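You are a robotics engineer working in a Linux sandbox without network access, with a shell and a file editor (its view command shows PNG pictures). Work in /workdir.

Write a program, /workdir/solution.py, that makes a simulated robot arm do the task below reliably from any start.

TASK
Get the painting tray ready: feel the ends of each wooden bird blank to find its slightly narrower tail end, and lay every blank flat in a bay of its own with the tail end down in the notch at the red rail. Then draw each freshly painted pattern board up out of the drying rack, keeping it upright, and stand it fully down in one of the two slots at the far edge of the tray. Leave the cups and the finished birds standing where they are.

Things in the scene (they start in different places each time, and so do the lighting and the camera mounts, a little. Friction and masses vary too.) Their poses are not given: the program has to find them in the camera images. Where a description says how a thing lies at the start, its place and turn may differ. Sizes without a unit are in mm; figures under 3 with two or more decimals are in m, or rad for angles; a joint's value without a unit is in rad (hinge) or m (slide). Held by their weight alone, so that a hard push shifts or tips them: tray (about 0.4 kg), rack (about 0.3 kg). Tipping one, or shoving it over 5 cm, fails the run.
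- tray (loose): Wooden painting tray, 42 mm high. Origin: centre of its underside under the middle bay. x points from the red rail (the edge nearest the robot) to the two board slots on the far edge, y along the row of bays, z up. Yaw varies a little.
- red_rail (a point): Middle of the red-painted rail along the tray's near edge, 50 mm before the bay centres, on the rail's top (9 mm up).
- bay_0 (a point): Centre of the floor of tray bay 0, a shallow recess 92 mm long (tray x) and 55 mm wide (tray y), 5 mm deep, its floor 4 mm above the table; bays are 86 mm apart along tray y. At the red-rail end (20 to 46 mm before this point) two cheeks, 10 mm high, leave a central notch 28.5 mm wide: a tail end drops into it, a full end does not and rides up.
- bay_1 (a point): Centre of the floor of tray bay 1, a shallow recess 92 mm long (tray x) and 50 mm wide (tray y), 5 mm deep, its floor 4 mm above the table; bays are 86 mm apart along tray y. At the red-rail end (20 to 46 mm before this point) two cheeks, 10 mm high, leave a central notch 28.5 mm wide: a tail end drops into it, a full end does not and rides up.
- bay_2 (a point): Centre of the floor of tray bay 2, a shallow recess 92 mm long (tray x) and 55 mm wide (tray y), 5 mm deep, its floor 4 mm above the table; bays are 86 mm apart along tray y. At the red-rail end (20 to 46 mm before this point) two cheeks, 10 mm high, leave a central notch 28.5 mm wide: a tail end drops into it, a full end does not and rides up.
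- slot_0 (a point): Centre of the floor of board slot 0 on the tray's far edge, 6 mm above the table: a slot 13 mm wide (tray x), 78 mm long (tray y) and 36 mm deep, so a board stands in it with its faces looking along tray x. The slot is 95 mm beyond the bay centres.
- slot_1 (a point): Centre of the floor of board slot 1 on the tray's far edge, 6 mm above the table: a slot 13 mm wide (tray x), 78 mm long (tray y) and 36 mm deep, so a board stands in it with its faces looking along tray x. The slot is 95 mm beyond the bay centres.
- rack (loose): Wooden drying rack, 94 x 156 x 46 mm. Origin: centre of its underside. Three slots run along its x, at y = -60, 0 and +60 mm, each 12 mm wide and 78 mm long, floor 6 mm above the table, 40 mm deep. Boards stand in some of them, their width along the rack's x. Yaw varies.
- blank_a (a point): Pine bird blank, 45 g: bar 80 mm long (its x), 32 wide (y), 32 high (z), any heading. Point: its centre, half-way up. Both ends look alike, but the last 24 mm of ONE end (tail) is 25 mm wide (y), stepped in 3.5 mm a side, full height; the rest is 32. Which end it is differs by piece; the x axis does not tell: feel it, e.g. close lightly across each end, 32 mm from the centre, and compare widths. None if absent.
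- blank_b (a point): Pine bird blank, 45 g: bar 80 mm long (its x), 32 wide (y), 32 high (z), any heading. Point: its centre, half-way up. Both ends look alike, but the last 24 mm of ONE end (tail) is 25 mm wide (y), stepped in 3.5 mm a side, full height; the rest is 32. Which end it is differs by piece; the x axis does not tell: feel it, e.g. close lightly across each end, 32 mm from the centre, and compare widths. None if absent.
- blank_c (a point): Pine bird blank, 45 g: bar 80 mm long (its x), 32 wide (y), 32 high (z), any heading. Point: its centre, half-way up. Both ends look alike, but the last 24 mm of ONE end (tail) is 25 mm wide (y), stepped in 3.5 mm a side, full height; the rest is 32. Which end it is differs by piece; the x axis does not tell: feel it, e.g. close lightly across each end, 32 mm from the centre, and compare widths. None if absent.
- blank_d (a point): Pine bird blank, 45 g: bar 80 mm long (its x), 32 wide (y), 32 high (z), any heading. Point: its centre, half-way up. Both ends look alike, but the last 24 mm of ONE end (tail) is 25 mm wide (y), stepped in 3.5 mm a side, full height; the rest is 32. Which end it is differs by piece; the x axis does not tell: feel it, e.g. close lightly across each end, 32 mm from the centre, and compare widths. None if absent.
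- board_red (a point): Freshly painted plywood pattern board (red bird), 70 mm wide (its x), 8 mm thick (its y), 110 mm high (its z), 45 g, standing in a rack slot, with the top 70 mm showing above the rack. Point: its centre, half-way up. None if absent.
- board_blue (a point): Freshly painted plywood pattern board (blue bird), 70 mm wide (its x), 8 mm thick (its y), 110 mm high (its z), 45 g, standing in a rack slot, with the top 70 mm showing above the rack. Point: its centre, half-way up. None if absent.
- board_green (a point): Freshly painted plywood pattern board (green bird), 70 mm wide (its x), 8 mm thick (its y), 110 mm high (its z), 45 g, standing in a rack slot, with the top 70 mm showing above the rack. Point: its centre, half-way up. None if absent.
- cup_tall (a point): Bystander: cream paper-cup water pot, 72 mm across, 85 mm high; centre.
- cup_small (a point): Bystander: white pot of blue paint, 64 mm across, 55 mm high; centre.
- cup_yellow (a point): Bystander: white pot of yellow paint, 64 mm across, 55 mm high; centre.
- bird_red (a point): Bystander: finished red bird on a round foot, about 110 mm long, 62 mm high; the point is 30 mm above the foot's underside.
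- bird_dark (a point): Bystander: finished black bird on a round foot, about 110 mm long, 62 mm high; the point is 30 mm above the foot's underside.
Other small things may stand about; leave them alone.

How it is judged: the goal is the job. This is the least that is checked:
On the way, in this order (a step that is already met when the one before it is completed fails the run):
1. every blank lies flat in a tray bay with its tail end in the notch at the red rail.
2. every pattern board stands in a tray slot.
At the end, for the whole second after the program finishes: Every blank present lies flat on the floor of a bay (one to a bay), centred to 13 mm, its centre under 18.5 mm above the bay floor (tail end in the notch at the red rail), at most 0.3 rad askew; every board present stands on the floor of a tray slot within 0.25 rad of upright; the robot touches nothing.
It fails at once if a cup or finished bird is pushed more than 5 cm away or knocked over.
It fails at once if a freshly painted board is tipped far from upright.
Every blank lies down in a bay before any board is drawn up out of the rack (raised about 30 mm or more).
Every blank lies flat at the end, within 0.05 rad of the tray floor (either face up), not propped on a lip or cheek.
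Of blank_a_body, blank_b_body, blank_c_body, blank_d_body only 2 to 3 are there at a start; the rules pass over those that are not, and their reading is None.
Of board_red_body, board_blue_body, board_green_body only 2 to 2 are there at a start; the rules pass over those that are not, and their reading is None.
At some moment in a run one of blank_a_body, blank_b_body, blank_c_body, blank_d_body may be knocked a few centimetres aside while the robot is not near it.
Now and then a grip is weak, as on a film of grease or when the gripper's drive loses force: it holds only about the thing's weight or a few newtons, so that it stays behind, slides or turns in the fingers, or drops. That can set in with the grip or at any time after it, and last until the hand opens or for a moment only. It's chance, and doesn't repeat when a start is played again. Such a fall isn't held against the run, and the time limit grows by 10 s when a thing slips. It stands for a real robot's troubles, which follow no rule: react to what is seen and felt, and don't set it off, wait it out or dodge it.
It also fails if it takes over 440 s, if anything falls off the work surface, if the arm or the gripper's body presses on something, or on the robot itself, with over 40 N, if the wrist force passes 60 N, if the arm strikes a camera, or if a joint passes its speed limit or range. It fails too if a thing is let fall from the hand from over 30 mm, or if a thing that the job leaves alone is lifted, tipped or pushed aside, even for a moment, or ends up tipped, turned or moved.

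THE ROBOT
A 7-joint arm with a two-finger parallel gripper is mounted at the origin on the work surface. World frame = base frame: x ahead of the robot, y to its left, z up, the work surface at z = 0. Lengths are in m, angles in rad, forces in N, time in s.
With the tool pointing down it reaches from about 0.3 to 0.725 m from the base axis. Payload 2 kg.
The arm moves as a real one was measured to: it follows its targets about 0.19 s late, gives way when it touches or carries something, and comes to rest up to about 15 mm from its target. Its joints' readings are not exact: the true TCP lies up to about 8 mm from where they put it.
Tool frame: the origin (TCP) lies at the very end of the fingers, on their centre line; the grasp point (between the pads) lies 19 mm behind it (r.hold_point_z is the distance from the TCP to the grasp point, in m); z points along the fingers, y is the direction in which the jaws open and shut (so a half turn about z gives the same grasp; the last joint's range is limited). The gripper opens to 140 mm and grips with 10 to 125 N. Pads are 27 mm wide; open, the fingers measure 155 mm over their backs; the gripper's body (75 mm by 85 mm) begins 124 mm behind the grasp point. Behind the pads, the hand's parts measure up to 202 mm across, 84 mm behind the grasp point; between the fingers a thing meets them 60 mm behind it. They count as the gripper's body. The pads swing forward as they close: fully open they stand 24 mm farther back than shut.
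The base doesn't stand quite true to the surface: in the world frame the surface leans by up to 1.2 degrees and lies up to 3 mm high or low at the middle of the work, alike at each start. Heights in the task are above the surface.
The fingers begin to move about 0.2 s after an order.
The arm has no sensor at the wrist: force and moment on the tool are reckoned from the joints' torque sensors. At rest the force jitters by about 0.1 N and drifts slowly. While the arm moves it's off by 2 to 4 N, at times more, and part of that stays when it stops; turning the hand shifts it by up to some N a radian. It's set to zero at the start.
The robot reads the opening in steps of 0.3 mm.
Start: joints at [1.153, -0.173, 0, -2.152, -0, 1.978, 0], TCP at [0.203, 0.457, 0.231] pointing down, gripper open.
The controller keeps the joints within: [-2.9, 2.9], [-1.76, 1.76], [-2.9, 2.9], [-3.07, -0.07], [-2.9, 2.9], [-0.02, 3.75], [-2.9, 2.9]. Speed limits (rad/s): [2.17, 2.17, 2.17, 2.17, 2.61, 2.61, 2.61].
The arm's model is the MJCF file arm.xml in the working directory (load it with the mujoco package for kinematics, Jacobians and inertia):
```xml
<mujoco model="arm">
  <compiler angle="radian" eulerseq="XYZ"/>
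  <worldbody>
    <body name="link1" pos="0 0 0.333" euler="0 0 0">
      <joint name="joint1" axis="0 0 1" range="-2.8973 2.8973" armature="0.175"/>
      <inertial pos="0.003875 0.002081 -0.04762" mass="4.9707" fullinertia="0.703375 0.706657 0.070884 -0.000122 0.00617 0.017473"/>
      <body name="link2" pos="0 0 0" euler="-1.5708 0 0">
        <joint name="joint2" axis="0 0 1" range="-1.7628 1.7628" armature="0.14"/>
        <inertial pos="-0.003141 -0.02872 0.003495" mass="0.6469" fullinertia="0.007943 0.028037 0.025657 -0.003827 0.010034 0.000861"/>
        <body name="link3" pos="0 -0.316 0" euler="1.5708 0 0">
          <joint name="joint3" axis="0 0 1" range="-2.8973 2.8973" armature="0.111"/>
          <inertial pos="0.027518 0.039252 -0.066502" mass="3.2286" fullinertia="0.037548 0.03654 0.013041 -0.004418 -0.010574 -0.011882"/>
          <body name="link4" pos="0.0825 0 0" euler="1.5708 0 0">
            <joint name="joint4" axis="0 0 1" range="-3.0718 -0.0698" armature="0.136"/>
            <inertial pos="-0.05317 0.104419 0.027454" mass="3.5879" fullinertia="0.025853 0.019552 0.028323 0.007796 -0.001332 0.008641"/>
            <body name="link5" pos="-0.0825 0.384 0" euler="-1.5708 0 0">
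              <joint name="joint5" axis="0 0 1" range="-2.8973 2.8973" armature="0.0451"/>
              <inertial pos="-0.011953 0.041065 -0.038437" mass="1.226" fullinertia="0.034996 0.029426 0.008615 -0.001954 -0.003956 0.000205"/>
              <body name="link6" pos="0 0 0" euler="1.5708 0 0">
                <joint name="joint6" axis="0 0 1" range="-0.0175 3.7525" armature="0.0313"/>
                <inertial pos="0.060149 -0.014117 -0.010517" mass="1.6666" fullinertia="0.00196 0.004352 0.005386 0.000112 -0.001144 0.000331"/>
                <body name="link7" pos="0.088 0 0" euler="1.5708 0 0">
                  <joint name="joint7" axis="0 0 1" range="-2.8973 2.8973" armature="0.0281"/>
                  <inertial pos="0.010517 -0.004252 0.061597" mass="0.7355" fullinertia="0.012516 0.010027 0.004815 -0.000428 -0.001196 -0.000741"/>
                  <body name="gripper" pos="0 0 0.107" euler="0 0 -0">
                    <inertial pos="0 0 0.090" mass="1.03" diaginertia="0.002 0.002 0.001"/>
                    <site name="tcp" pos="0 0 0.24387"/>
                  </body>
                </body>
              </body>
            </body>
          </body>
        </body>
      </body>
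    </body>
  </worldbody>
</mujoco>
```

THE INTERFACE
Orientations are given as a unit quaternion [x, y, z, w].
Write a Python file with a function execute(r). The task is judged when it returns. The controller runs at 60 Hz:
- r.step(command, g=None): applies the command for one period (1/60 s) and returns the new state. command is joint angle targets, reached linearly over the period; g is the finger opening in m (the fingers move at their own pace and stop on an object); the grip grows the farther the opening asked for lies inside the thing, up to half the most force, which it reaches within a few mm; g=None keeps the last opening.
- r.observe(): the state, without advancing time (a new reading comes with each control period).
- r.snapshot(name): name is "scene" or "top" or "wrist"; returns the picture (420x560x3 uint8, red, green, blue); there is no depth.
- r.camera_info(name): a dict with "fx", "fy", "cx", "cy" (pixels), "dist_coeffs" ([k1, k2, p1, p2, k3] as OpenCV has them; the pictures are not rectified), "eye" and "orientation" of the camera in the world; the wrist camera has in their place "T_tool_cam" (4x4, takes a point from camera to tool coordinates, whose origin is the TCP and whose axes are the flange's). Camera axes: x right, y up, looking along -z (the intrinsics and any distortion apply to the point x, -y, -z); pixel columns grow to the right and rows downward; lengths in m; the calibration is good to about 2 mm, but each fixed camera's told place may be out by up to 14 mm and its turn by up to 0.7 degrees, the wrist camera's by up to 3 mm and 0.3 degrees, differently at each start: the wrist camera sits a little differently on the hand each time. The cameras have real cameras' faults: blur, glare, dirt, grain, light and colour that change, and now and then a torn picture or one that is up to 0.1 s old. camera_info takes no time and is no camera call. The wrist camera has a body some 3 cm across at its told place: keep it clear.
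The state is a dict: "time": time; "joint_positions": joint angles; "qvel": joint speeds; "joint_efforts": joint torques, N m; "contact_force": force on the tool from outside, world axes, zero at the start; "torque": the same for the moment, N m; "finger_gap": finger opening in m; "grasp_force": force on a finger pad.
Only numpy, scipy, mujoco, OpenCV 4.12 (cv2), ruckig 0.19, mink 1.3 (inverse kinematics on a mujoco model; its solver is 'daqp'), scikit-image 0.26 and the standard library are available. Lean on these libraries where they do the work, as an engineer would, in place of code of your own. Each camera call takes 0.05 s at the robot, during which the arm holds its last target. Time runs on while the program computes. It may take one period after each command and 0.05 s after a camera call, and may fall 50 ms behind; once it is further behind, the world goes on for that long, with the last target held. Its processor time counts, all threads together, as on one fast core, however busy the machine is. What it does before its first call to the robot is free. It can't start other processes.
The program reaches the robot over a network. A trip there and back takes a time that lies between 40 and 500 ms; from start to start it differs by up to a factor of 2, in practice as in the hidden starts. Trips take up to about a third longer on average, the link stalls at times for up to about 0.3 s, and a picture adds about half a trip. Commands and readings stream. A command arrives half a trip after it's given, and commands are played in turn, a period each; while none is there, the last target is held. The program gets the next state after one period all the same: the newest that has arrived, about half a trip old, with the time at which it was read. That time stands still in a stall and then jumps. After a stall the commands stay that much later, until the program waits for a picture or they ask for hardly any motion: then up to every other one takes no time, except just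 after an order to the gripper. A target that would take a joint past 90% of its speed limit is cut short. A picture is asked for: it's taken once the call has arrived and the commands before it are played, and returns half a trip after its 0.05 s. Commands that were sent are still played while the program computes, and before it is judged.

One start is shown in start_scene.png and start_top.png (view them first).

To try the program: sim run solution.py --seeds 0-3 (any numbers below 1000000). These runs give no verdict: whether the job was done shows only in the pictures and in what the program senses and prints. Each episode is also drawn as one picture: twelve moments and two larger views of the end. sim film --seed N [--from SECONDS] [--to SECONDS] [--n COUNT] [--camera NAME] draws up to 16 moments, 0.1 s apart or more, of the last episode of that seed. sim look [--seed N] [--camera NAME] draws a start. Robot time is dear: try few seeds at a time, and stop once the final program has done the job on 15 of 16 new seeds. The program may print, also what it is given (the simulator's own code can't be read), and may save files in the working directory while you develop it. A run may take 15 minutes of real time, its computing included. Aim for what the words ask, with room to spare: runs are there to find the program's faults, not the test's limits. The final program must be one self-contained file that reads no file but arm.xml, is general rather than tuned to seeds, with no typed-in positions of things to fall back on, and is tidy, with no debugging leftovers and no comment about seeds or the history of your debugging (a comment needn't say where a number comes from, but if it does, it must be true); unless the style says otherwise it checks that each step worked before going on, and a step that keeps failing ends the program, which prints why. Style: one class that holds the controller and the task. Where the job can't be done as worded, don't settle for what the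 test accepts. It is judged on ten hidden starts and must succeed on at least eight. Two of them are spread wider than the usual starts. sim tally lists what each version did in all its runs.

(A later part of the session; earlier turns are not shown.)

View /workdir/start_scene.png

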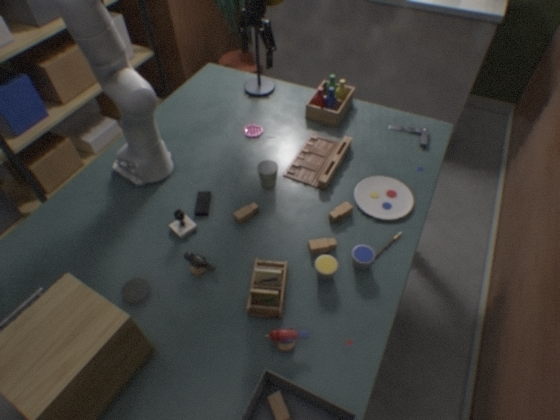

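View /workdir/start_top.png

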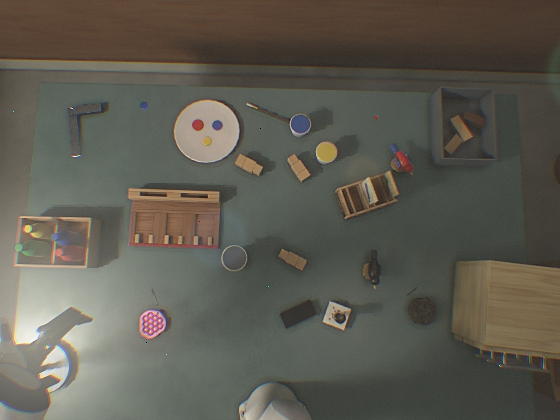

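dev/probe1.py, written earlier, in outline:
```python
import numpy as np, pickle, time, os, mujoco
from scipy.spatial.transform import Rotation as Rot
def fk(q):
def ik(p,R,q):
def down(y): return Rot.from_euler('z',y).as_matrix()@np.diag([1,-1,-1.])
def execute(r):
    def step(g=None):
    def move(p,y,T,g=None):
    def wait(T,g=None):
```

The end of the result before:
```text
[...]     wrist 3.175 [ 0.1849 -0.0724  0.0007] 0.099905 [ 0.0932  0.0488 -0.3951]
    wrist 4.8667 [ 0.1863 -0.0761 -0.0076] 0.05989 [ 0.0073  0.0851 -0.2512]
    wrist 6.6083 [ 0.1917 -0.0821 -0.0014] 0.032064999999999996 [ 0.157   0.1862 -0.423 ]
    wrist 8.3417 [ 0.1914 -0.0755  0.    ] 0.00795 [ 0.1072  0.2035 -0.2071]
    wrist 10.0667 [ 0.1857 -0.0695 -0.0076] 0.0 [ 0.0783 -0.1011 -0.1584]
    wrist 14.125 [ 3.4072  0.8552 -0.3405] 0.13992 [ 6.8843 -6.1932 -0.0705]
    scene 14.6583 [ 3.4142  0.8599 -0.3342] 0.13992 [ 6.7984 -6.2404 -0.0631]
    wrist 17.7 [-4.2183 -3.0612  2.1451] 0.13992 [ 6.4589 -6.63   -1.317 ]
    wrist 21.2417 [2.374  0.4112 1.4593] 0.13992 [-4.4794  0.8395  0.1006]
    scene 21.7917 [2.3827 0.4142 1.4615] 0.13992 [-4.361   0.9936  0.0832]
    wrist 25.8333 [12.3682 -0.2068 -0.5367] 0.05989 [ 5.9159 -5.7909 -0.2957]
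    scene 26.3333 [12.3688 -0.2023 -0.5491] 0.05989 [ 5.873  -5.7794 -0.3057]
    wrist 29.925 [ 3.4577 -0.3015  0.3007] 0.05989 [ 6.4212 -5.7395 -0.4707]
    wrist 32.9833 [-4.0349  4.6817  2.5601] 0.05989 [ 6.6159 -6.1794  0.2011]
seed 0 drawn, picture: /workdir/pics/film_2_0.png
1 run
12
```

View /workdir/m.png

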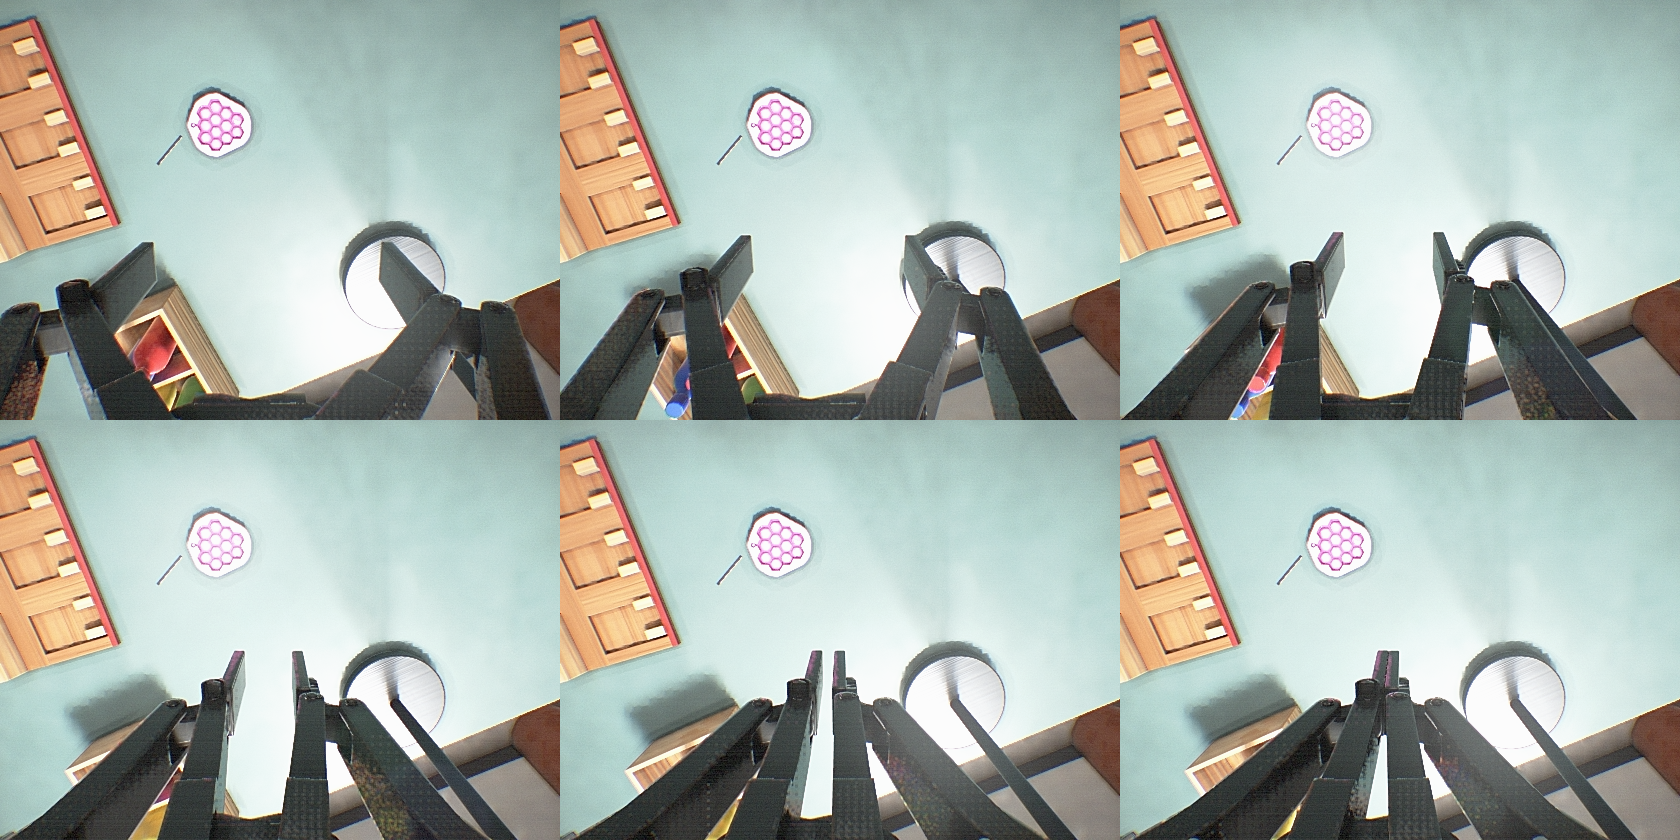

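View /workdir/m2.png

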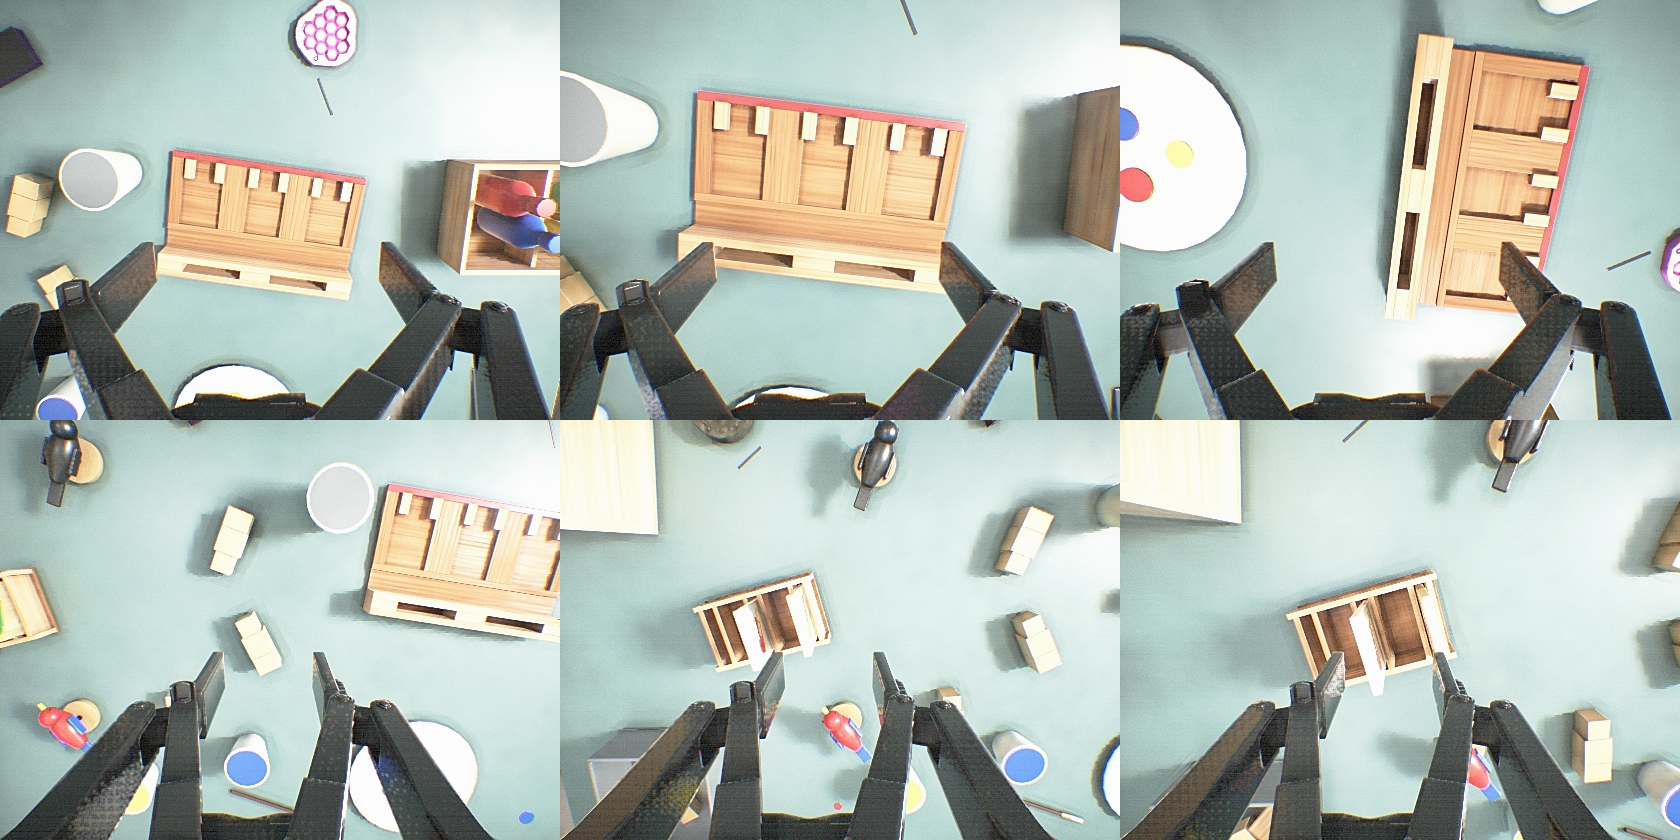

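```bash
cd /workdir; cat > dev/a1.py <<'E'
import sys; sys.path.insert(0,'dev')
from probe1 import *
import cv2
np.set_printoptions(precision=2,suppress=True,linewidth=200)
log,pics,info=pickle.load(open('data/p1.pkl','rb'))
for i,(q,s) in enumerate(log):
    if (i%12==0 and s['time']>10):
        print('%.2f'%s['time'],fk(q)[0]*1000,(fk(s['joint_positions'])[0]-fk(q)[0])*1000,(s['joint_positions']-q)*1000,s['contact_force'])
print([(round(s['time'],2),round(s['finger_gap']*1000,1)) for q,s in log[:160:4]])
W=[p[1][...,::-1] for p in pics if p[0]=='wrist']
z=lambda im,x0,y0,x1,y1,k:cv2.resize(im[y0:y1,x0:x1],None,fx=k,fy=k,interpolation=cv2.INTER_CUBIC)
cv2.imwrite('m.png',np.hstack([z(W[7],100,20,420,330,3),z(W[8],240,20,490,330,3)]))
cv2.imwrite('m2.png',np.hstack([z(W[11],150,120,360,300,4),z(W[10],110,120,300,300,4)]))
E
python dev/a1.py
```

View /workdir/m.png

View /workdir/m2.png

```text
10.18 [203.17 457.43 232.1 ] [ 0.12 -0.01 -0.01] [ 0.18 -1.97 -0.45 -2.6   0.01  2.7  -0.23] [ 0.17 -0.03 -0.22]
10.38 [205.74 455.32 232.31] [-2.46  2.1  -0.2 ] [ 6.6   0.77 -0.43 -0.18  0.02  3.04 -7.5 ] [ 0.17  0.02 -0.15]
10.57 [214.58 448.09 233.04] [-11.3    9.31  -0.96] [ 28.81   9.78  -0.45   7.47   0.02   4.33 -32.24] [ 0.03 -0.08 -0.27]
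10.75 [231.21 434.48 234.42] [-27.59  22.79  -2.32] [ 71.18  24.68  -1.13  19.62  -0.01   7.12 -78.25] [-0.38  0.23 -0.13]
10.96 [255.23 414.82 236.4 ] [-46.59  40.19  -4.29] [ 124.39   41.36   -2.9    31.88    0.02   11.56 -139.32] [-0.76  0.89 -0.55]
11.17 [284.75 390.66 238.84] [-61.91  57.63  -6.37] [ 172.9    53.03   -4.58   38.29    0.01   17.53 -188.68] [-1.57  0.24 -1.45]
11.36 [316.97 364.31 241.5 ] [-72.46  72.59  -6.6 ] [ 211.88   49.93   -6.4    33.16   -0.     24.36 -226.05] [-1.15  0.75 -1.36]
11.57 [348.63 338.39 244.11] [-73.01  76.29  -6.64] [ 221.77   28.39   -8.56    9.61    0.01   30.44 -237.54] [ 2.14  0.44 -0.76]
11.78 [376.59 315.51 246.42] [-68.94  72.55  -6.25] [ 212.5     2.16  -10.01  -16.84   -0.01   31.76 -234.44] [ 3.41 -0.99 -0.66]
11.96 [398.3  297.75 248.21] [-61.67  64.85  -6.3 ] [ 190.7   -19.17  -10.76  -39.66    0.01   34.87 -221.03] [ 5.5  -1.67 -1.04]
12.16 [412.3  286.3  249.36] [-47.62  48.38  -7.12] [ 145.83  -33.04  -10.91  -56.63   -0.01   38.67 -180.01] [ 5.38 -3.01 -0.85]
12.37 [418.77 281.01 249.9 ] [-29.34  28.46  -4.18] [  90.72  -39.78  -10.91  -57.56    0.01   38.23 -124.93] [ 5.13 -3.81  0.59]
12.57 [420. 280. 250.] [-12.33  12.15  -0.68] [ 44.12 -34.11 -10.93 -43.58   0.02  33.59 -71.93] [ 6.87 -4.81 -0.1 ]
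12.78 [420. 280. 250.] [-1.44  3.47 -0.16] [ 17.68 -21.79 -10.94 -29.18   0.01  31.04 -37.89] [ 7.15 -4.81 -0.51]
12.96 [420. 280. 250.] [ 2.76  0.83 -0.45] [  8.8  -14.16 -10.95 -21.53  -0.02  29.68 -23.06] [ 7.24 -6.17 -0.04]
13.16 [420. 280. 250.] [ 3.41  0.84 -0.46] [  8.1  -11.89 -10.95 -19.01   0.01  28.83 -17.76] [ 7.09 -6.04 -0.04]
13.37 [420. 280. 250.] [ 3.42  0.86 -0.33] [  8.1  -11.87 -10.92 -18.65   0.    28.47 -16.72] [ 6.94 -6.3  -0.01]
13.57 [420. 280. 250.] [ 3.41  0.86 -0.34] [  8.1  -11.88 -10.91 -18.66   0.01  28.46 -16.56] [ 6.96 -6.32 -0.12]
14.81 [420.68 280.   248.97] [2.73 0.86 0.7 ] [  8.87 -14.08 -10.94 -18.35   0.    25.98 -15.76] [ 7.03 -6.2  -0.05]
14.99 [426.94 280.   239.59] [-3.53  0.87 10.07] [ 15.65 -34.46 -10.91 -16.27  -0.     3.46  -8.99] [ 7.06 -6.21 -0.04]
15.19 [440.92 280.   218.61] [-17.52   0.86  31.01] [ 30.34 -82.32 -10.92 -15.11   0.01 -45.62   5.72] [ 6.96 -6.15  0.12]
15.41 [459.99 279.99 190.  ] [-36.57  -0.12  56.55] [  47.69 -146.33  -10.92  -21.43    0.01 -109.39   24.71] [ 6.58 -6.55  0.4 ]
15.61 [479.07 280.   161.39] [-51.33  -3.13  72.75] [  56.03 -194.46  -10.92  -36.69   -0.   -156.38   42.56] [ 6.61 -6.91  0.64]
15.80 [493.06 280.   140.41] [-49.82  -2.99  70.65] [  52.74 -198.01  -10.93  -53.79    0.01 -142.41   51.19] [ 6.55 -5.82 -0.51]
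16.01 [499.32 280.   131.03] [-37.53  -4.03  48.51] [  38.46 -149.38  -10.92  -57.69    0.    -93.53   40.35] [ 6.01 -5.49  0.11]
16.21 [500. 280. 130.] [-21.7   -4.57  23.86] [ 23.07 -83.28 -10.91 -42.09   0.   -45.78  25.69] [ 6.39 -6.62 -0.62]
16.38 [500. 280. 130.] [-11.82  -4.73   8.66] [ 14.18 -38.76 -10.94 -25.57  -0.   -21.24  17.04] [ 5.39 -6.73 -0.04]
16.61 [500. 280. 130.] [-6.04 -4.07  0.82] [ 10.26 -11.21 -10.93 -10.01   0.01 -12.72  12.95] [ 6.78 -6.21 -0.9 ]
16.81 [500. 280. 130.] [-4.56 -3.24  1.79] [ 10.26  -9.87 -10.93  -6.13   0.01 -12.72  12.83] [ 6.17 -6.14 -1.26]
16.99 [500. 280. 130.] [-4.23 -3.05  2.13] [ 10.26  -9.88 -10.92  -5.37   0.02 -12.7   12.81] [ 6.43 -6.58 -1.15]
17.73 [500. 280. 130.] [-4.23 -3.04  2.15] [ 10.28  -9.91 -10.93  -5.37   0.02 -12.71  12.87] [ 6.4  -6.6  -1.42]
17.93 [500.79 280.   130.  ] [-5.02 -3.06  2.13] [ 10.95 -11.81 -10.93  -7.99  -0.01 -12.04  34.25] [ 6.41 -6.57 -1.2 ]
18.13 [504.29 280.   130.  ] [-8.53 -3.06  2.12] [ 13.89 -20.42 -10.92 -19.61   0.    -9.07 128.7 ] [ 6.41 -6.57 -1.15]
18.33 [511.15 280.   130.  ] [-15.34  -3.03   2.17] [ 19.6  -37.39 -10.92 -42.53   0.01  -2.97 306.32] [ 6.54 -7.09 -1.46]
18.53 [520.8 280.  130. ] [-23.84  -2.76   2.87] [ 26.88 -60.65 -10.92 -72.99   0.01   6.   514.49] [ 6.45 -6.61 -0.07]
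18.73 [531.87 280.   130.  ] [-30.34  -2.65   3.57] [  31.89  -81.09  -10.93 -100.82    0.01   16.96  688.64] [ 4.52 -5.18 -1.28]
18.93 [542.66 280.   130.  ] [-32.23  -2.55   3.65] [  32.9   -91.01  -10.94 -117.      0.02   28.32  763.68] [ 5.61 -4.19 -0.79]
19.12 [551.5 280.  130. ] [-30.36  -2.12   3.47] [  31.45  -91.67  -10.92 -121.46    0.02   38.18  752.97] [ 3.76 -1.18  0.05]
19.31 [557.24 280.   130.  ] [-23.56  -1.42   3.08] [  26.89  -80.1   -10.93 -109.34    0.     44.83  625.81] [ 0.3  -0.06 -1.32]
19.52 [559.69 280.   130.  ] [-12.86  -0.61   2.34] [ 19.92 -57.02 -10.92 -80.97   0.01  46.09 396.22] [-0.68  0.67 -0.24]
19.70 [560. 280. 130.] [-5.82 -0.52  1.89] [ 14.9  -38.32 -10.92 -55.66   0.    39.53 220.8 ] [-2.59  0.84  0.72]
19.93 [560. 280. 130.] [-0.01 -0.19  1.61] [ 11.21 -21.91 -10.94 -32.71   0.    32.3   73.92] [-3.97  0.51  0.32]
20.13 [560. 280. 130.] [2.05 0.25 1.39] [ 10.35 -15.3  -10.92 -23.66  -0.    29.39  24.08] [-4.62  1.29  0.42]
20.32 [560. 280. 130.] [2.35 0.4  1.37] [ 10.37 -14.13 -10.93 -21.99  -0.    28.73  15.2 ] [-4.6   0.91  0.34]
20.53 [560. 280. 130.] [2.39 0.42 1.45] [ 10.35 -14.12 -10.92 -21.75  -0.    28.51  13.32] [-4.38  0.88  0.11]
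21.79 [560. 280. 130.] [2.38 0.41 1.46] [ 10.36 -14.13 -10.93 -21.74  -0.    28.47  13.  ] [-4.36  0.99  0.08]
21.99 [559.82 278.73 130.54] [2.56 1.69 0.9 ] [ 12.05 -11.39 -10.92 -19.27  -0.    28.73   7.59] [-4.31  0.9   0.13]
22.19 [558.73 271.11 133.81] [ 3.64  9.31 -2.36] [ 22.26   4.76 -10.92  -4.71   0.    30.31 -24.94] [-4.34  1.02  0.11]
22.38 [556.27 253.89 141.19] [ 6.15 26.48 -9.7 ] [ 45.75  40.36 -10.94  26.23  -0.01  34.98 -97.94] [-4.28  1.1  -0.16]
22.59 [552.37 226.65 152.86] [ 10.92  50.85 -21.51] [  79.83   94.15  -10.92   69.57    0.     44.03 -210.89] [-4.26  1.46 -0.06]
22.79 [547.3  191.12 168.09] [ 18.98  76.49 -35.63] [ 116.99  156.7   -10.94  116.26   -0.     56.44 -320.47] [-2.97  2.22 -1.17]
22.98 [541.5  150.49 185.5 ] [ 27.6   99.31 -44.64] [ 153.96  202.98  -10.92  149.41    0.     67.65 -404.01] [-2.61  1.21 -0.28]
23.18 [535.54 108.8  203.37] [ 32.2  110.64 -48.58] [ 179.71  212.73  -10.91  143.23    0.     82.47 -446.35] [-2.04  2.1  -1.86]
23.38 [530.04  70.25 219.89] [ 33.09 110.08 -47.83] [ 189.37  193.49  -10.93  112.33    0.01   92.96 -445.88] [ 0.33  0.8  -0.91]
23.57 [525.5   38.54 233.48] [ 31.54 100.59 -43.42] [ 182.61  159.69  -10.92   76.22    0.01   94.66 -411.44] [ 3.16 -1.39 -1.09]
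23.79 [522.31  16.22 243.05] [ 27.13  77.03 -33.05] [ 148.    112.54  -10.92   43.05    0.     80.89 -324.8 ] [ 4.68 -1.6  -0.6 ]
23.98 [520.57   4.01 248.28] [ 22.81  54.92 -23.41] [ 111.13   78.36  -10.91   26.49    0.01   64.11 -242.99] [ 4.56 -3.   -1.73]
24.06 [520.02   0.17 249.93] [ 20.95  45.31 -19.24] [  94.35   65.8   -10.93   22.33   -0.     56.21 -207.12] [ 6.21 -4.26 -2.22]
24.39 [520.   0. 250.] [14.39  9.31 -3.94] [ 28.11  30.61 -10.9   20.84  -0.01  24.47 -69.78] [ 6.84 -6.84  0.52]
24.57 [520.   0. 250.] [13.67  5.24 -1.96] [ 20.53  26.22 -10.92  20.69  -0.    21.34 -48.29] [ 6.39 -5.41 -0.  ]
24.75 [520.   0. 250.] [12.97  3.51 -1.82] [ 17.29  25.55 -10.92  20.67  -0.01  19.17 -26.75] [ 5.35 -5.25 -0.15]
24.97 [520.   0. 250.] [12.43  0.03 -0.81] [ 10.76  23.29 -10.93  20.66   0.    17.06 -17.67] [ 5.65 -5.64 -0.07]
25.19 [520.   0. 250.] [12.38 -0.21 -0.54] [ 10.3   22.73 -10.93  20.67   0.    16.75 -15.63] [ 5.86 -5.6  -0.49]
26.43 [520.    -0.11 250.  ] [12.37 -0.1  -0.54] [ 10.51  22.73 -10.94  20.67   0.01  16.74 -15.04] [ 5.8  -5.75 -0.35]
26.62 [520.    -5.76 250.  ] [12.37  5.56 -0.55] [ 21.39  22.64 -10.92  20.56   0.01  16.75  -4.15] [ 5.81 -5.82 -0.4 ]
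26.84 [519.99 -26.02 250.  ] [12.37 25.8  -0.56] [ 60.3   20.79 -10.93  18.48  -0.02  16.94  34.75] [ 5.79 -5.84 -0.25]
26.92 [520.   -62.96 250.  ] [12.37 62.73 -0.53] [130.74  11.2  -10.92   7.81   0.02  18.08 105.25] [ 5.79 -5.75 -0.37]
27.23 [ 520.   -112.94  250.  ] [ 12.29 103.69  -0.54] [207.19 -14.03 -10.93 -20.73   0.01  21.37 197.9 ] [ 6.64 -5.17 -0.71]
27.43 [ 520.   -168.69  250.  ] [ 12.05 150.5   -0.54] [290.21 -58.28 -10.91 -72.05   0.01  28.44 290.21] [ 7.51 -5.02 -0.61]
27.63 [ 520.   -221.52  250.  ] [ 10.85 181.3   -0.54] [ 337.78 -114.99  -10.91 -140.15   -0.     39.86  337.11] [ 6.28 -4.01 -0.97]
27.83 [ 519.99 -263.44  250.  ] [  5.51 177.31  -0.44] [ 317.17 -169.62  -10.92 -208.02    0.01   53.31  319.02] [ 5.96 -4.87 -1.15]
28.04 [ 520.   -289.35  250.  ] [  0.4  145.98   1.29] [ 249.7  -191.92  -10.93 -235.75   -0.01   64.06  253.53] [ 6.62 -5.88  0.56]
28.24 [ 520.  -299.2  250. ] [ -0.27 100.66   1.86] [ 168.06 -163.69  -10.92 -205.28    0.01   68.21  172.41] [ 6.27 -6.17 -1.42]
28.42 [ 520. -300.  250.] [-0.64 59.04  1.12] [  99.8  -115.47  -10.92 -149.54    0.01   60.89  104.27] [ 6.94 -6.33 -0.04]
28.42 [ 520. -300.  250.] [-0.64 59.04  1.12] [  99.8  -115.47  -10.92 -149.54    0.01   60.89  104.27] [ 6.94 -6.33 -0.04]
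28.82 [ 520. -300.  250.] [ 0.97  3.66 -0.29] [ 17.12 -27.61 -10.91 -42.01  -0.01  37.24  20.45] [ 6.51 -5.13 -0.63]
29.04 [ 520. -300.  250.] [ 2.92 -0.51 -0.37] [ 12.53 -14.38 -10.75 -24.78   0.01  31.98  14.52] [ 6.48 -5.37 -0.33]
29.24 [ 520. -300.  250.] [ 3.42 -0.32  0.16] [ 12.53 -13.44 -10.07 -22.19   0.    30.28  14.52] [ 6.34 -5.71 -0.31]
29.98 [ 520.01 -300.03  249.97] [ 3.44 -0.27  0.33] [ 12.57 -13.52 -10.02 -21.87   0.    29.9   14.56] [ 6.36 -5.6  -0.36]
30.15 [ 520.71 -302.84  246.81] [2.74 2.53 3.49] [ 16.01 -20.87 -10.02 -23.43   0.01  24.13  18.02] [ 6.35 -5.85 -0.39]
30.37 [ 523.26 -313.05  235.32] [ 0.18 12.75 14.95] [ 28.41 -48.26 -10.04 -30.41   0.01   3.67  30.4 ] [ 6.33 -5.73 -0.26]
30.56 [ 527.52 -330.12  216.11] [-4.09 29.81 34.17] [ 48.4  -96.37 -10.03 -46.32   0.01 -28.52  50.41] [ 6.31 -5.79 -0.42]
30.79 [ 532.47 -349.88  193.88] [-9.2  49.43 55.44] [  70.21 -153.79  -10.02  -71.49    0.03  -62.33   71.57] [ 6.59 -5.45  0.35]
30.98 [ 536.74 -366.95  174.68] [-15.37  62.61  68.28] [  81.43 -194.17  -10.02  -95.69    0.01  -88.3    82.3 ] [ 6.69 -5.87  1.06]
31.18 [ 539.29 -377.16  163.19] [-19.1   60.62  64.67] [  73.82 -191.76  -10.03 -103.39    0.01  -90.83   75.15] [ 7.23 -5.74  0.58]
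31.38 [ 539.99 -379.97  160.03] [-16.1   44.2   45.65] [  53.44 -146.09  -10.01  -90.83    0.01  -59.72   55.45] [ 6.91 -5.75 -0.31]
31.57 [ 540.   -379.99  160.01] [-12.16  26.19  24.15] [ 32.98 -88.7  -10.02 -65.19   0.01 -30.65  35.56] [ 6.08 -6.61 -0.06]
31.77 [ 540.   -379.99  160.01] [-8.63 12.5   8.12] [ 18.46 -41.11 -10.03 -37.46   0.   -13.51  21.25] [ 6.51 -6.4  -0.17]
31.82 [ 540.   -379.99  160.01] [-8.03 10.58  5.95] [ 16.55 -33.99 -10.03 -32.57   0.   -11.74  19.36] [ 6.64 -6.57  0.3 ]
32.17 [ 540.   -379.99  160.01] [-4.62  5.1   1.77] [ 12.61 -13.08 -10.01 -12.8    0.01  -9.51  14.95] [ 6.99 -6.39  0.21]
32.39 [ 540.   -379.99  160.01] [-4.05  4.68  2.53] [ 12.58 -13.07 -10.01 -11.18   0.    -9.51  14.91] [ 6.82 -6.05  0.13]
33.12 [ 541.58 -380.    160.  ] [-5.62  4.68  2.55] [ 11.23 -17.29 -10.01 -17.44  -0.01  -7.44  13.53] [ 6.65 -6.18  0.12]
33.33 [ 542. -380.  160.] [-6.04  4.68  2.54] [ 10.86 -18.39 -10.02 -19.12   0.01  -6.88  13.15] [ 6.79 -6.21  0.12]
33.52 [ 542. -380.  160.] [-5.92  4.64  2.63] [ 10.86 -18.3   -9.96 -18.78  -0.    -6.9   13.15] [ 6.58 -6.04  0.03]
33.69 [ 542. -380.  160.] [-4.95  4.41  2.98] [ 10.88 -16.92  -9.44 -16.12  -0.    -6.91  13.17] [ 6.61 -6.13 -0.28]
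33.90 [ 543.58 -380.    160.  ] [-6.1   4.26  2.88] [  9.49 -19.92  -9.24 -20.95   0.01  -4.8   11.79] [ 6.67 -6.36 -0.01]
34.11 [ 544. -380.  160.] [-6.46  4.23  2.82] [  9.15 -20.77  -9.25 -22.4    0.01  -4.23  11.46] [ 6.44 -6.19 -0.01]
34.32 [ 544. -380.  160.] [-6.24  4.16  2.89] [  9.14 -20.44  -9.14 -21.78   0.02  -4.22  11.45] [ 6.57 -6.37 -0.26]
34.51 [ 544. -380.  160.] [-4.76  3.95  2.98] [  9.13 -17.62  -8.14 -17.63   0.02  -4.23  11.44] [ 6.67 -6.79  0.33]
34.72 [ 545.58 -380.    160.  ] [-5.79  3.75  2.71] [  7.76 -19.97  -7.9  -21.94  -0.    -2.11  10.06] [ 6.64 -6.49  0.62]
34.92 [ 546. -380.  160.] [-6.11  3.7   2.69] [  7.43 -20.83  -7.9  -23.3    0.    -1.53   9.7 ] [ 6.93 -6.56  0.55]
35.10 [ 546. -380.  160.] [-5.93  3.64  2.77] [  7.42 -20.57  -7.83 -22.76   0.01  -1.54   9.73] [ 6.78 -6.43  0.59]
35.33 [ 546. -380.  160.] [-4.26  3.36  2.86] [  7.42 -17.31  -6.76 -18.     0.01  -1.54   9.7 ] [ 6.38 -6.63  0.33]
35.52 [ 547.58 -380.    160.  ] [-5.42  3.2   2.6 ] [  6.08 -20.02  -6.62 -22.79   0.     0.62   8.36] [ 6.46 -6.9   0.32]
35.73 [ 548. -380.  160.] [-5.79  3.14  2.59] [  5.71 -20.96  -6.62 -24.25  -0.     1.2    7.98] [ 6.57 -6.8   0.31]
35.92 [ 548. -380.  160.] [-5.51  3.03  2.7 ] [  5.67 -20.52  -6.49 -23.41   0.01   1.2    7.98] [ 6.16 -7.01  0.31]
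36.12 [ 548. -380.  160.] [-3.96  2.81  2.77] [  5.7  -17.5   -5.48 -19.01  -0.     1.19   8.  ] [ 6.65 -6.94  0.95]
36.33 [ 549.58 -380.    160.  ] [-5.09  2.63  2.5 ] [  4.36 -20.16  -5.34 -23.77   0.     3.38   6.65] [ 6.71 -6.69  0.74]
36.50 [ 550. -380.  160.] [-5.45  2.57  2.5 ] [  3.99 -21.11  -5.34 -25.22  -0.     3.96   6.29] [ 6.68 -6.6   0.76]
36.73 [ 550. -380.  160.] [-5.14  2.47  2.61] [  3.98 -20.63  -5.19 -24.32   0.     3.96   6.31] [ 6.37 -6.71  0.61]
36.92 [ 550. -380.  160.] [-3.61  2.26  2.67] [  3.99 -17.62  -4.17 -19.96   0.01   3.96   6.28] [ 7.04 -6.55  0.92]
37.11 [ 551.58 -380.    160.  ] [-4.76  2.07  2.41] [  2.65 -20.33  -4.05 -24.79   0.     6.16   4.95] [ 6.82 -6.66  0.77]
37.32 [ 552. -380.  160.] [-5.08  2.02  2.42] [  2.31 -21.25  -4.05 -26.18   0.01   6.76   4.6 ] [ 6.9  -6.77  0.86]
37.51 [ 552. -380.  160.] [-4.88  1.95  2.49] [  2.31 -20.94  -3.97 -25.59   0.02   6.77   4.58] [ 6.83 -6.82  0.8 ]
37.72 [ 552. -380.  160.] [-3.27  1.71  2.57] [  2.31 -17.79  -2.91 -20.99  -0.     6.77   4.6 ] [ 6.63 -7.14  0.81]
37.91 [ 552.   -378.42  160.  ] [-2.82 -0.05  2.31] [  0.36 -13.21  -2.75 -14.76   0.02   5.23   2.64] [ 6.6  -7.25  0.97]
38.10 [ 552. -378.  160.] [-2.74 -0.54  2.3 ] [ -0.16 -12.17  -2.76 -13.25   0.01   4.83   2.13] [ 6.63 -7.12  1.13]
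38.33 [ 552. -378.  160.] [-2.64 -0.44  2.33] [ -0.16 -12.16  -2.56 -13.17   0.     4.82   2.13] [ 6.83 -7.21  1.01]
38.50 [ 552. -378.  160.] [-2.12  0.31  2.33] [  0.12 -12.15  -1.5  -13.16   0.01   4.82   2.14] [ 6.9  -7.29  0.92]
38.73 [ 552.   -376.42  160.  ] [-1.92 -0.97  2.33] [-1.49 -9.22 -1.31 -8.71  0.01  3.32  0.19] [ 6.85 -7.25  0.84]
38.91 [ 552. -376.  160.] [-1.91 -1.39  2.33] [-2.   -8.44 -1.32 -7.53  0.02  2.92 -0.34] [ 6.88 -7.39  0.67]
39.12 [ 552. -376.  160.] [-1.82 -1.25  2.34] [-1.78 -8.46 -1.29 -7.55 -0.    2.92 -0.35] [ 6.73 -7.12  0.76]
39.33 [ 552. -376.  160.] [-1.18 -0.3   2.32] [-0.07 -8.44 -1.26 -7.55 -0.01  2.92 -0.34] [ 6.77 -7.2   0.46]
39.52 [ 552.   -374.42  160.  ] [-1.   -1.64  2.33] [-1.63 -5.52 -1.22 -3.13  0.01  1.44 -2.3 ] [ 6.73 -7.15  0.73]
39.73 [ 552. -374.  160.] [-1.01 -2.06  2.33] [-2.14 -4.76 -1.25 -1.98  0.01  1.05 -2.81] [ 6.9  -7.09  0.6 ]
39.92 [ 552. -374.  160.] [-0.93 -1.93  2.32] [-1.91 -4.74 -1.24 -1.97  0.01  1.03 -2.81] [ 6.87 -7.16  0.71]
40.10 [ 552. -374.  160.] [-0.34 -1.1   2.34] [-0.38 -4.75 -1.24 -1.96  0.01  1.04 -2.82] [ 6.75 -7.18  0.19]
40.32 [ 552.   -372.42  160.  ] [-0.15 -2.38  2.32] [-1.82 -1.83 -1.25  2.42  0.01 -0.44 -4.77] [ 6.81 -7.42  0.18]
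40.52 [ 552. -372.  160.] [-0.15 -2.81  2.34] [-2.34 -1.08 -1.26  3.57 -0.   -0.82 -5.3 ] [ 6.9  -7.11  0.18]
40.72 [ 552. -372.  160.] [-0.08 -2.71  2.34] [-2.16 -1.09 -1.24  3.57 -0.01 -0.82 -5.31] [ 6.67 -7.21  0.28]
40.92 [ 552. -372.  160.] [ 0.54 -1.78  2.32] [-0.5  -1.06 -1.24  3.56  0.   -0.83 -5.3 ] [ 6.43 -6.78  0.35]
41.12 [ 552.   -370.42  160.  ] [ 0.72 -3.1   2.33] [-1.98  1.81 -1.25  7.91  0.01 -2.28 -7.27] [ 6.23 -6.8   0.37]
41.33 [ 552. -370.  160.] [ 0.73 -3.53  2.33] [-2.52  2.58 -1.24  9.07  0.01 -2.66 -7.79] [ 6.41 -6.81  0.42]
41.50 [ 552. -370.  160.] [ 0.72 -3.52  2.32] [-2.5   2.57 -1.25  9.05  0.01 -2.67 -7.81] [ 6.24 -6.85  0.25]
41.71 [ 552. -370.  160.] [ 1.34 -2.61  2.33] [-0.87  2.58 -1.23  9.07  0.01 -2.65 -7.82] [ 6.22 -6.55  0.05]
41.92 [ 552.   -368.42  160.  ] [ 1.58 -3.81  2.31] [-2.17  5.45 -1.25 13.35  0.01 -4.1  -9.78] [ 6.34 -6.68  0.1 ]
42.08 [ 552. -368.  160.] [ 1.58 -4.25  2.33] [ -2.7    6.19  -1.26  14.5   -0.    -4.48 -10.31] [ 6.45 -6.68  0.03]
42.32 [ 552. -368.  160.] [ 1.63 -4.16  2.31] [ -2.57   6.2   -1.24  14.47   0.02  -4.48 -10.31] [ 6.35 -6.89 -0.08]
42.52 [ 552. -368.  160.] [ 2.28 -3.2   2.34] [ -0.83   6.18  -1.24  14.5    0.01  -4.5  -10.3 ] [ 6.38 -6.7   0.3 ]
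42.73 [ 552.   -368.    161.58] [ 2.44 -2.95  0.75] [ -0.38   7.34  -1.25  12.09   0.01  -0.94 -10.29] [ 6.35 -6.78  0.32]
42.92 [ 552. -368.  162.] [ 2.45 -2.94  0.32] [ -0.37   7.65  -1.24  11.45   0.01   0.01 -10.31] [ 6.36 -6.88  0.24]
43.12 [ 552. -368.  162.] [ 2.46 -2.94  0.33] [ -0.36   7.66  -1.24  11.48   0.01   0.   -10.31] [ 6.38 -6.87  0.39]
43.31 [ 552. -368.  162.] [ 2.46 -2.93  0.32] [ -0.36   7.66  -1.23  11.46   0.02   0.01 -10.29] [ 6.54 -6.84  0.32]
43.52 [ 552.   -368.    163.58] [ 2.44 -2.95 -1.26] [ -0.37   8.78  -1.27   9.02   0.03   3.57 -10.32] [ 6.46 -6.7   0.25]
43.72 [ 552. -368.  164.] [ 2.45 -2.94 -1.68] [ -0.36   9.07  -1.25   8.36   0.01   4.52 -10.29] [ 6.32 -6.83  0.27]
43.88 [ 552. -368.  164.] [ 2.45 -2.94 -1.67] [ -0.37   9.06  -1.23   8.38   0.01   4.5  -10.31] [ 6.45 -6.77  0.3 ]
44.12 [ 552. -368.  164.] [ 2.44 -2.95 -1.67] [ -0.36   9.06  -1.26   8.38   0.     4.5  -10.31] [ 6.44 -6.85  0.29]
44.30 [ 552.   -368.    165.58] [ 2.46 -2.94 -3.24] [ -0.37  10.15  -1.23   5.93   0.     8.06 -10.29] [ 6.38 -6.81  0.29]
44.52 [ 552. -368.  166.] [ 2.45 -2.94 -3.68] [ -0.35  10.46  -1.26   5.26  -0.     9.02 -10.31] [ 6.49 -6.69  0.31]
44.73 [ 552. -368.  166.] [ 2.46 -2.95 -3.64] [ -0.37  10.41  -1.24   5.26   0.     9.01 -10.32] [ 6.47 -6.83  0.16]
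44.91 [ 552. -368.  166.] [ 2.59 -3.03 -3.05] [ -0.36   9.54  -1.24   5.28   0.02   9.03 -10.31] [ 6.69 -6.74  0.14]
45.12 [ 552.   -368.    167.58] [ 2.67 -3.1  -4.21] [ -0.38   9.98  -1.24   2.77  -0.    12.59 -10.3 ] [ 6.76 -6.89 -0.2 ]
45.32 [ 552. -368.  168.] [ 2.67 -3.11 -4.61] [ -0.37  10.24  -1.26   2.11   0.01  13.55 -10.3 ] [ 6.7  -6.83 -0.35]
45.51 [ 552. -368.  168.] [ 2.69 -3.1  -4.53] [ -0.36  10.11  -1.24   2.09   0.    13.54 -10.31] [ 6.64 -6.93 -0.4 ]
45.72 [ 552. -368.  168.] [ 2.96 -3.27 -3.32] [ -0.37   8.31  -1.23   2.11   0.    13.56 -10.3 ] [ 6.75 -6.48 -0.21]
45.92 [ 552.   -368.    169.58] [ 3.05 -3.36 -4.38] [ -0.38   8.6   -1.25  -0.41   0.01  17.12 -10.32] [ 6.54 -6.52 -0.18]
46.12 [ 552. -368.  170.] [ 3.05 -3.36 -4.8 ] [ -0.38   8.88  -1.25  -1.07   0.01  18.08 -10.3 ] [ 6.47 -6.56 -0.15]
46.32 [ 552. -368.  170.] [ 3.1  -3.37 -4.7 ] [ -0.35   8.75  -1.24  -1.03  -0.01  18.08 -10.3 ] [ 6.52 -6.64 -0.39]
46.52 [ 552. -368.  170.] [ 3.6  -3.7  -3.44] [ -0.36   7.53  -1.24  -0.11   0.02  18.07 -10.28] [ 6.38 -6.58 -0.78]
46.73 [ 552.   -368.    171.58] [ 3.67 -3.78 -4.63] [ -0.37   8.01  -1.26  -2.63  -0.01  21.66 -10.29] [ 6.48 -6.56 -0.73]
46.90 [ 552. -368.  172.] [ 3.69 -3.78 -5.04] [ -0.37   8.28  -1.24  -3.28  -0.02  22.61 -10.3 ] [ 6.47 -6.75 -0.65]
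47.08 [ 552. -368.  172.] [ 3.7  -3.77 -5.03] [ -0.36   8.28  -1.24  -3.26   0.01  22.62 -10.32] [ 6.41 -6.6  -0.71]
47.33 [ 552. -368.  172.] [ 4.42 -4.24 -3.63] [ -0.34   7.36  -1.24  -1.63   0.    22.62 -10.3 ] [ 6.06 -6.18 -0.14]
[(0.4, 139.9), (1.48, 139.9), (1.54, 139.9), (1.62, 139.9), (1.66, 139.9), (1.73, 139.9), (1.81, 139.9), (1.88, 139.9), (1.93, 139.9), (2.02, 135.9), (2.06, 125.9), (2.14, 105.2), (2.18, 100.2), (2.28, 99.9), (2.33, 99.9), (2.42, 99.9), (2.47, 99.9), (2.54, 99.9), (2.62, 99.9), (3.18, 99.9), (3.26, 99.9), (3.33, 99.9), (3.37, 99.9), (3.46, 99.9), (3.52, 99.9), (3.59, 99.9), (3.66, 99.9), (3.71, 99.1), (3.78, 81.9), (3.86, 63.1), (3.92, 60.2), (3.98, 59.9), (4.05, 59.9), (4.1, 59.9), (4.19, 59.9), (4.25, 59.9), (4.33, 59.9), (4.87, 59.9), (4.96, 59.9), (5.02, 59.9)]
```

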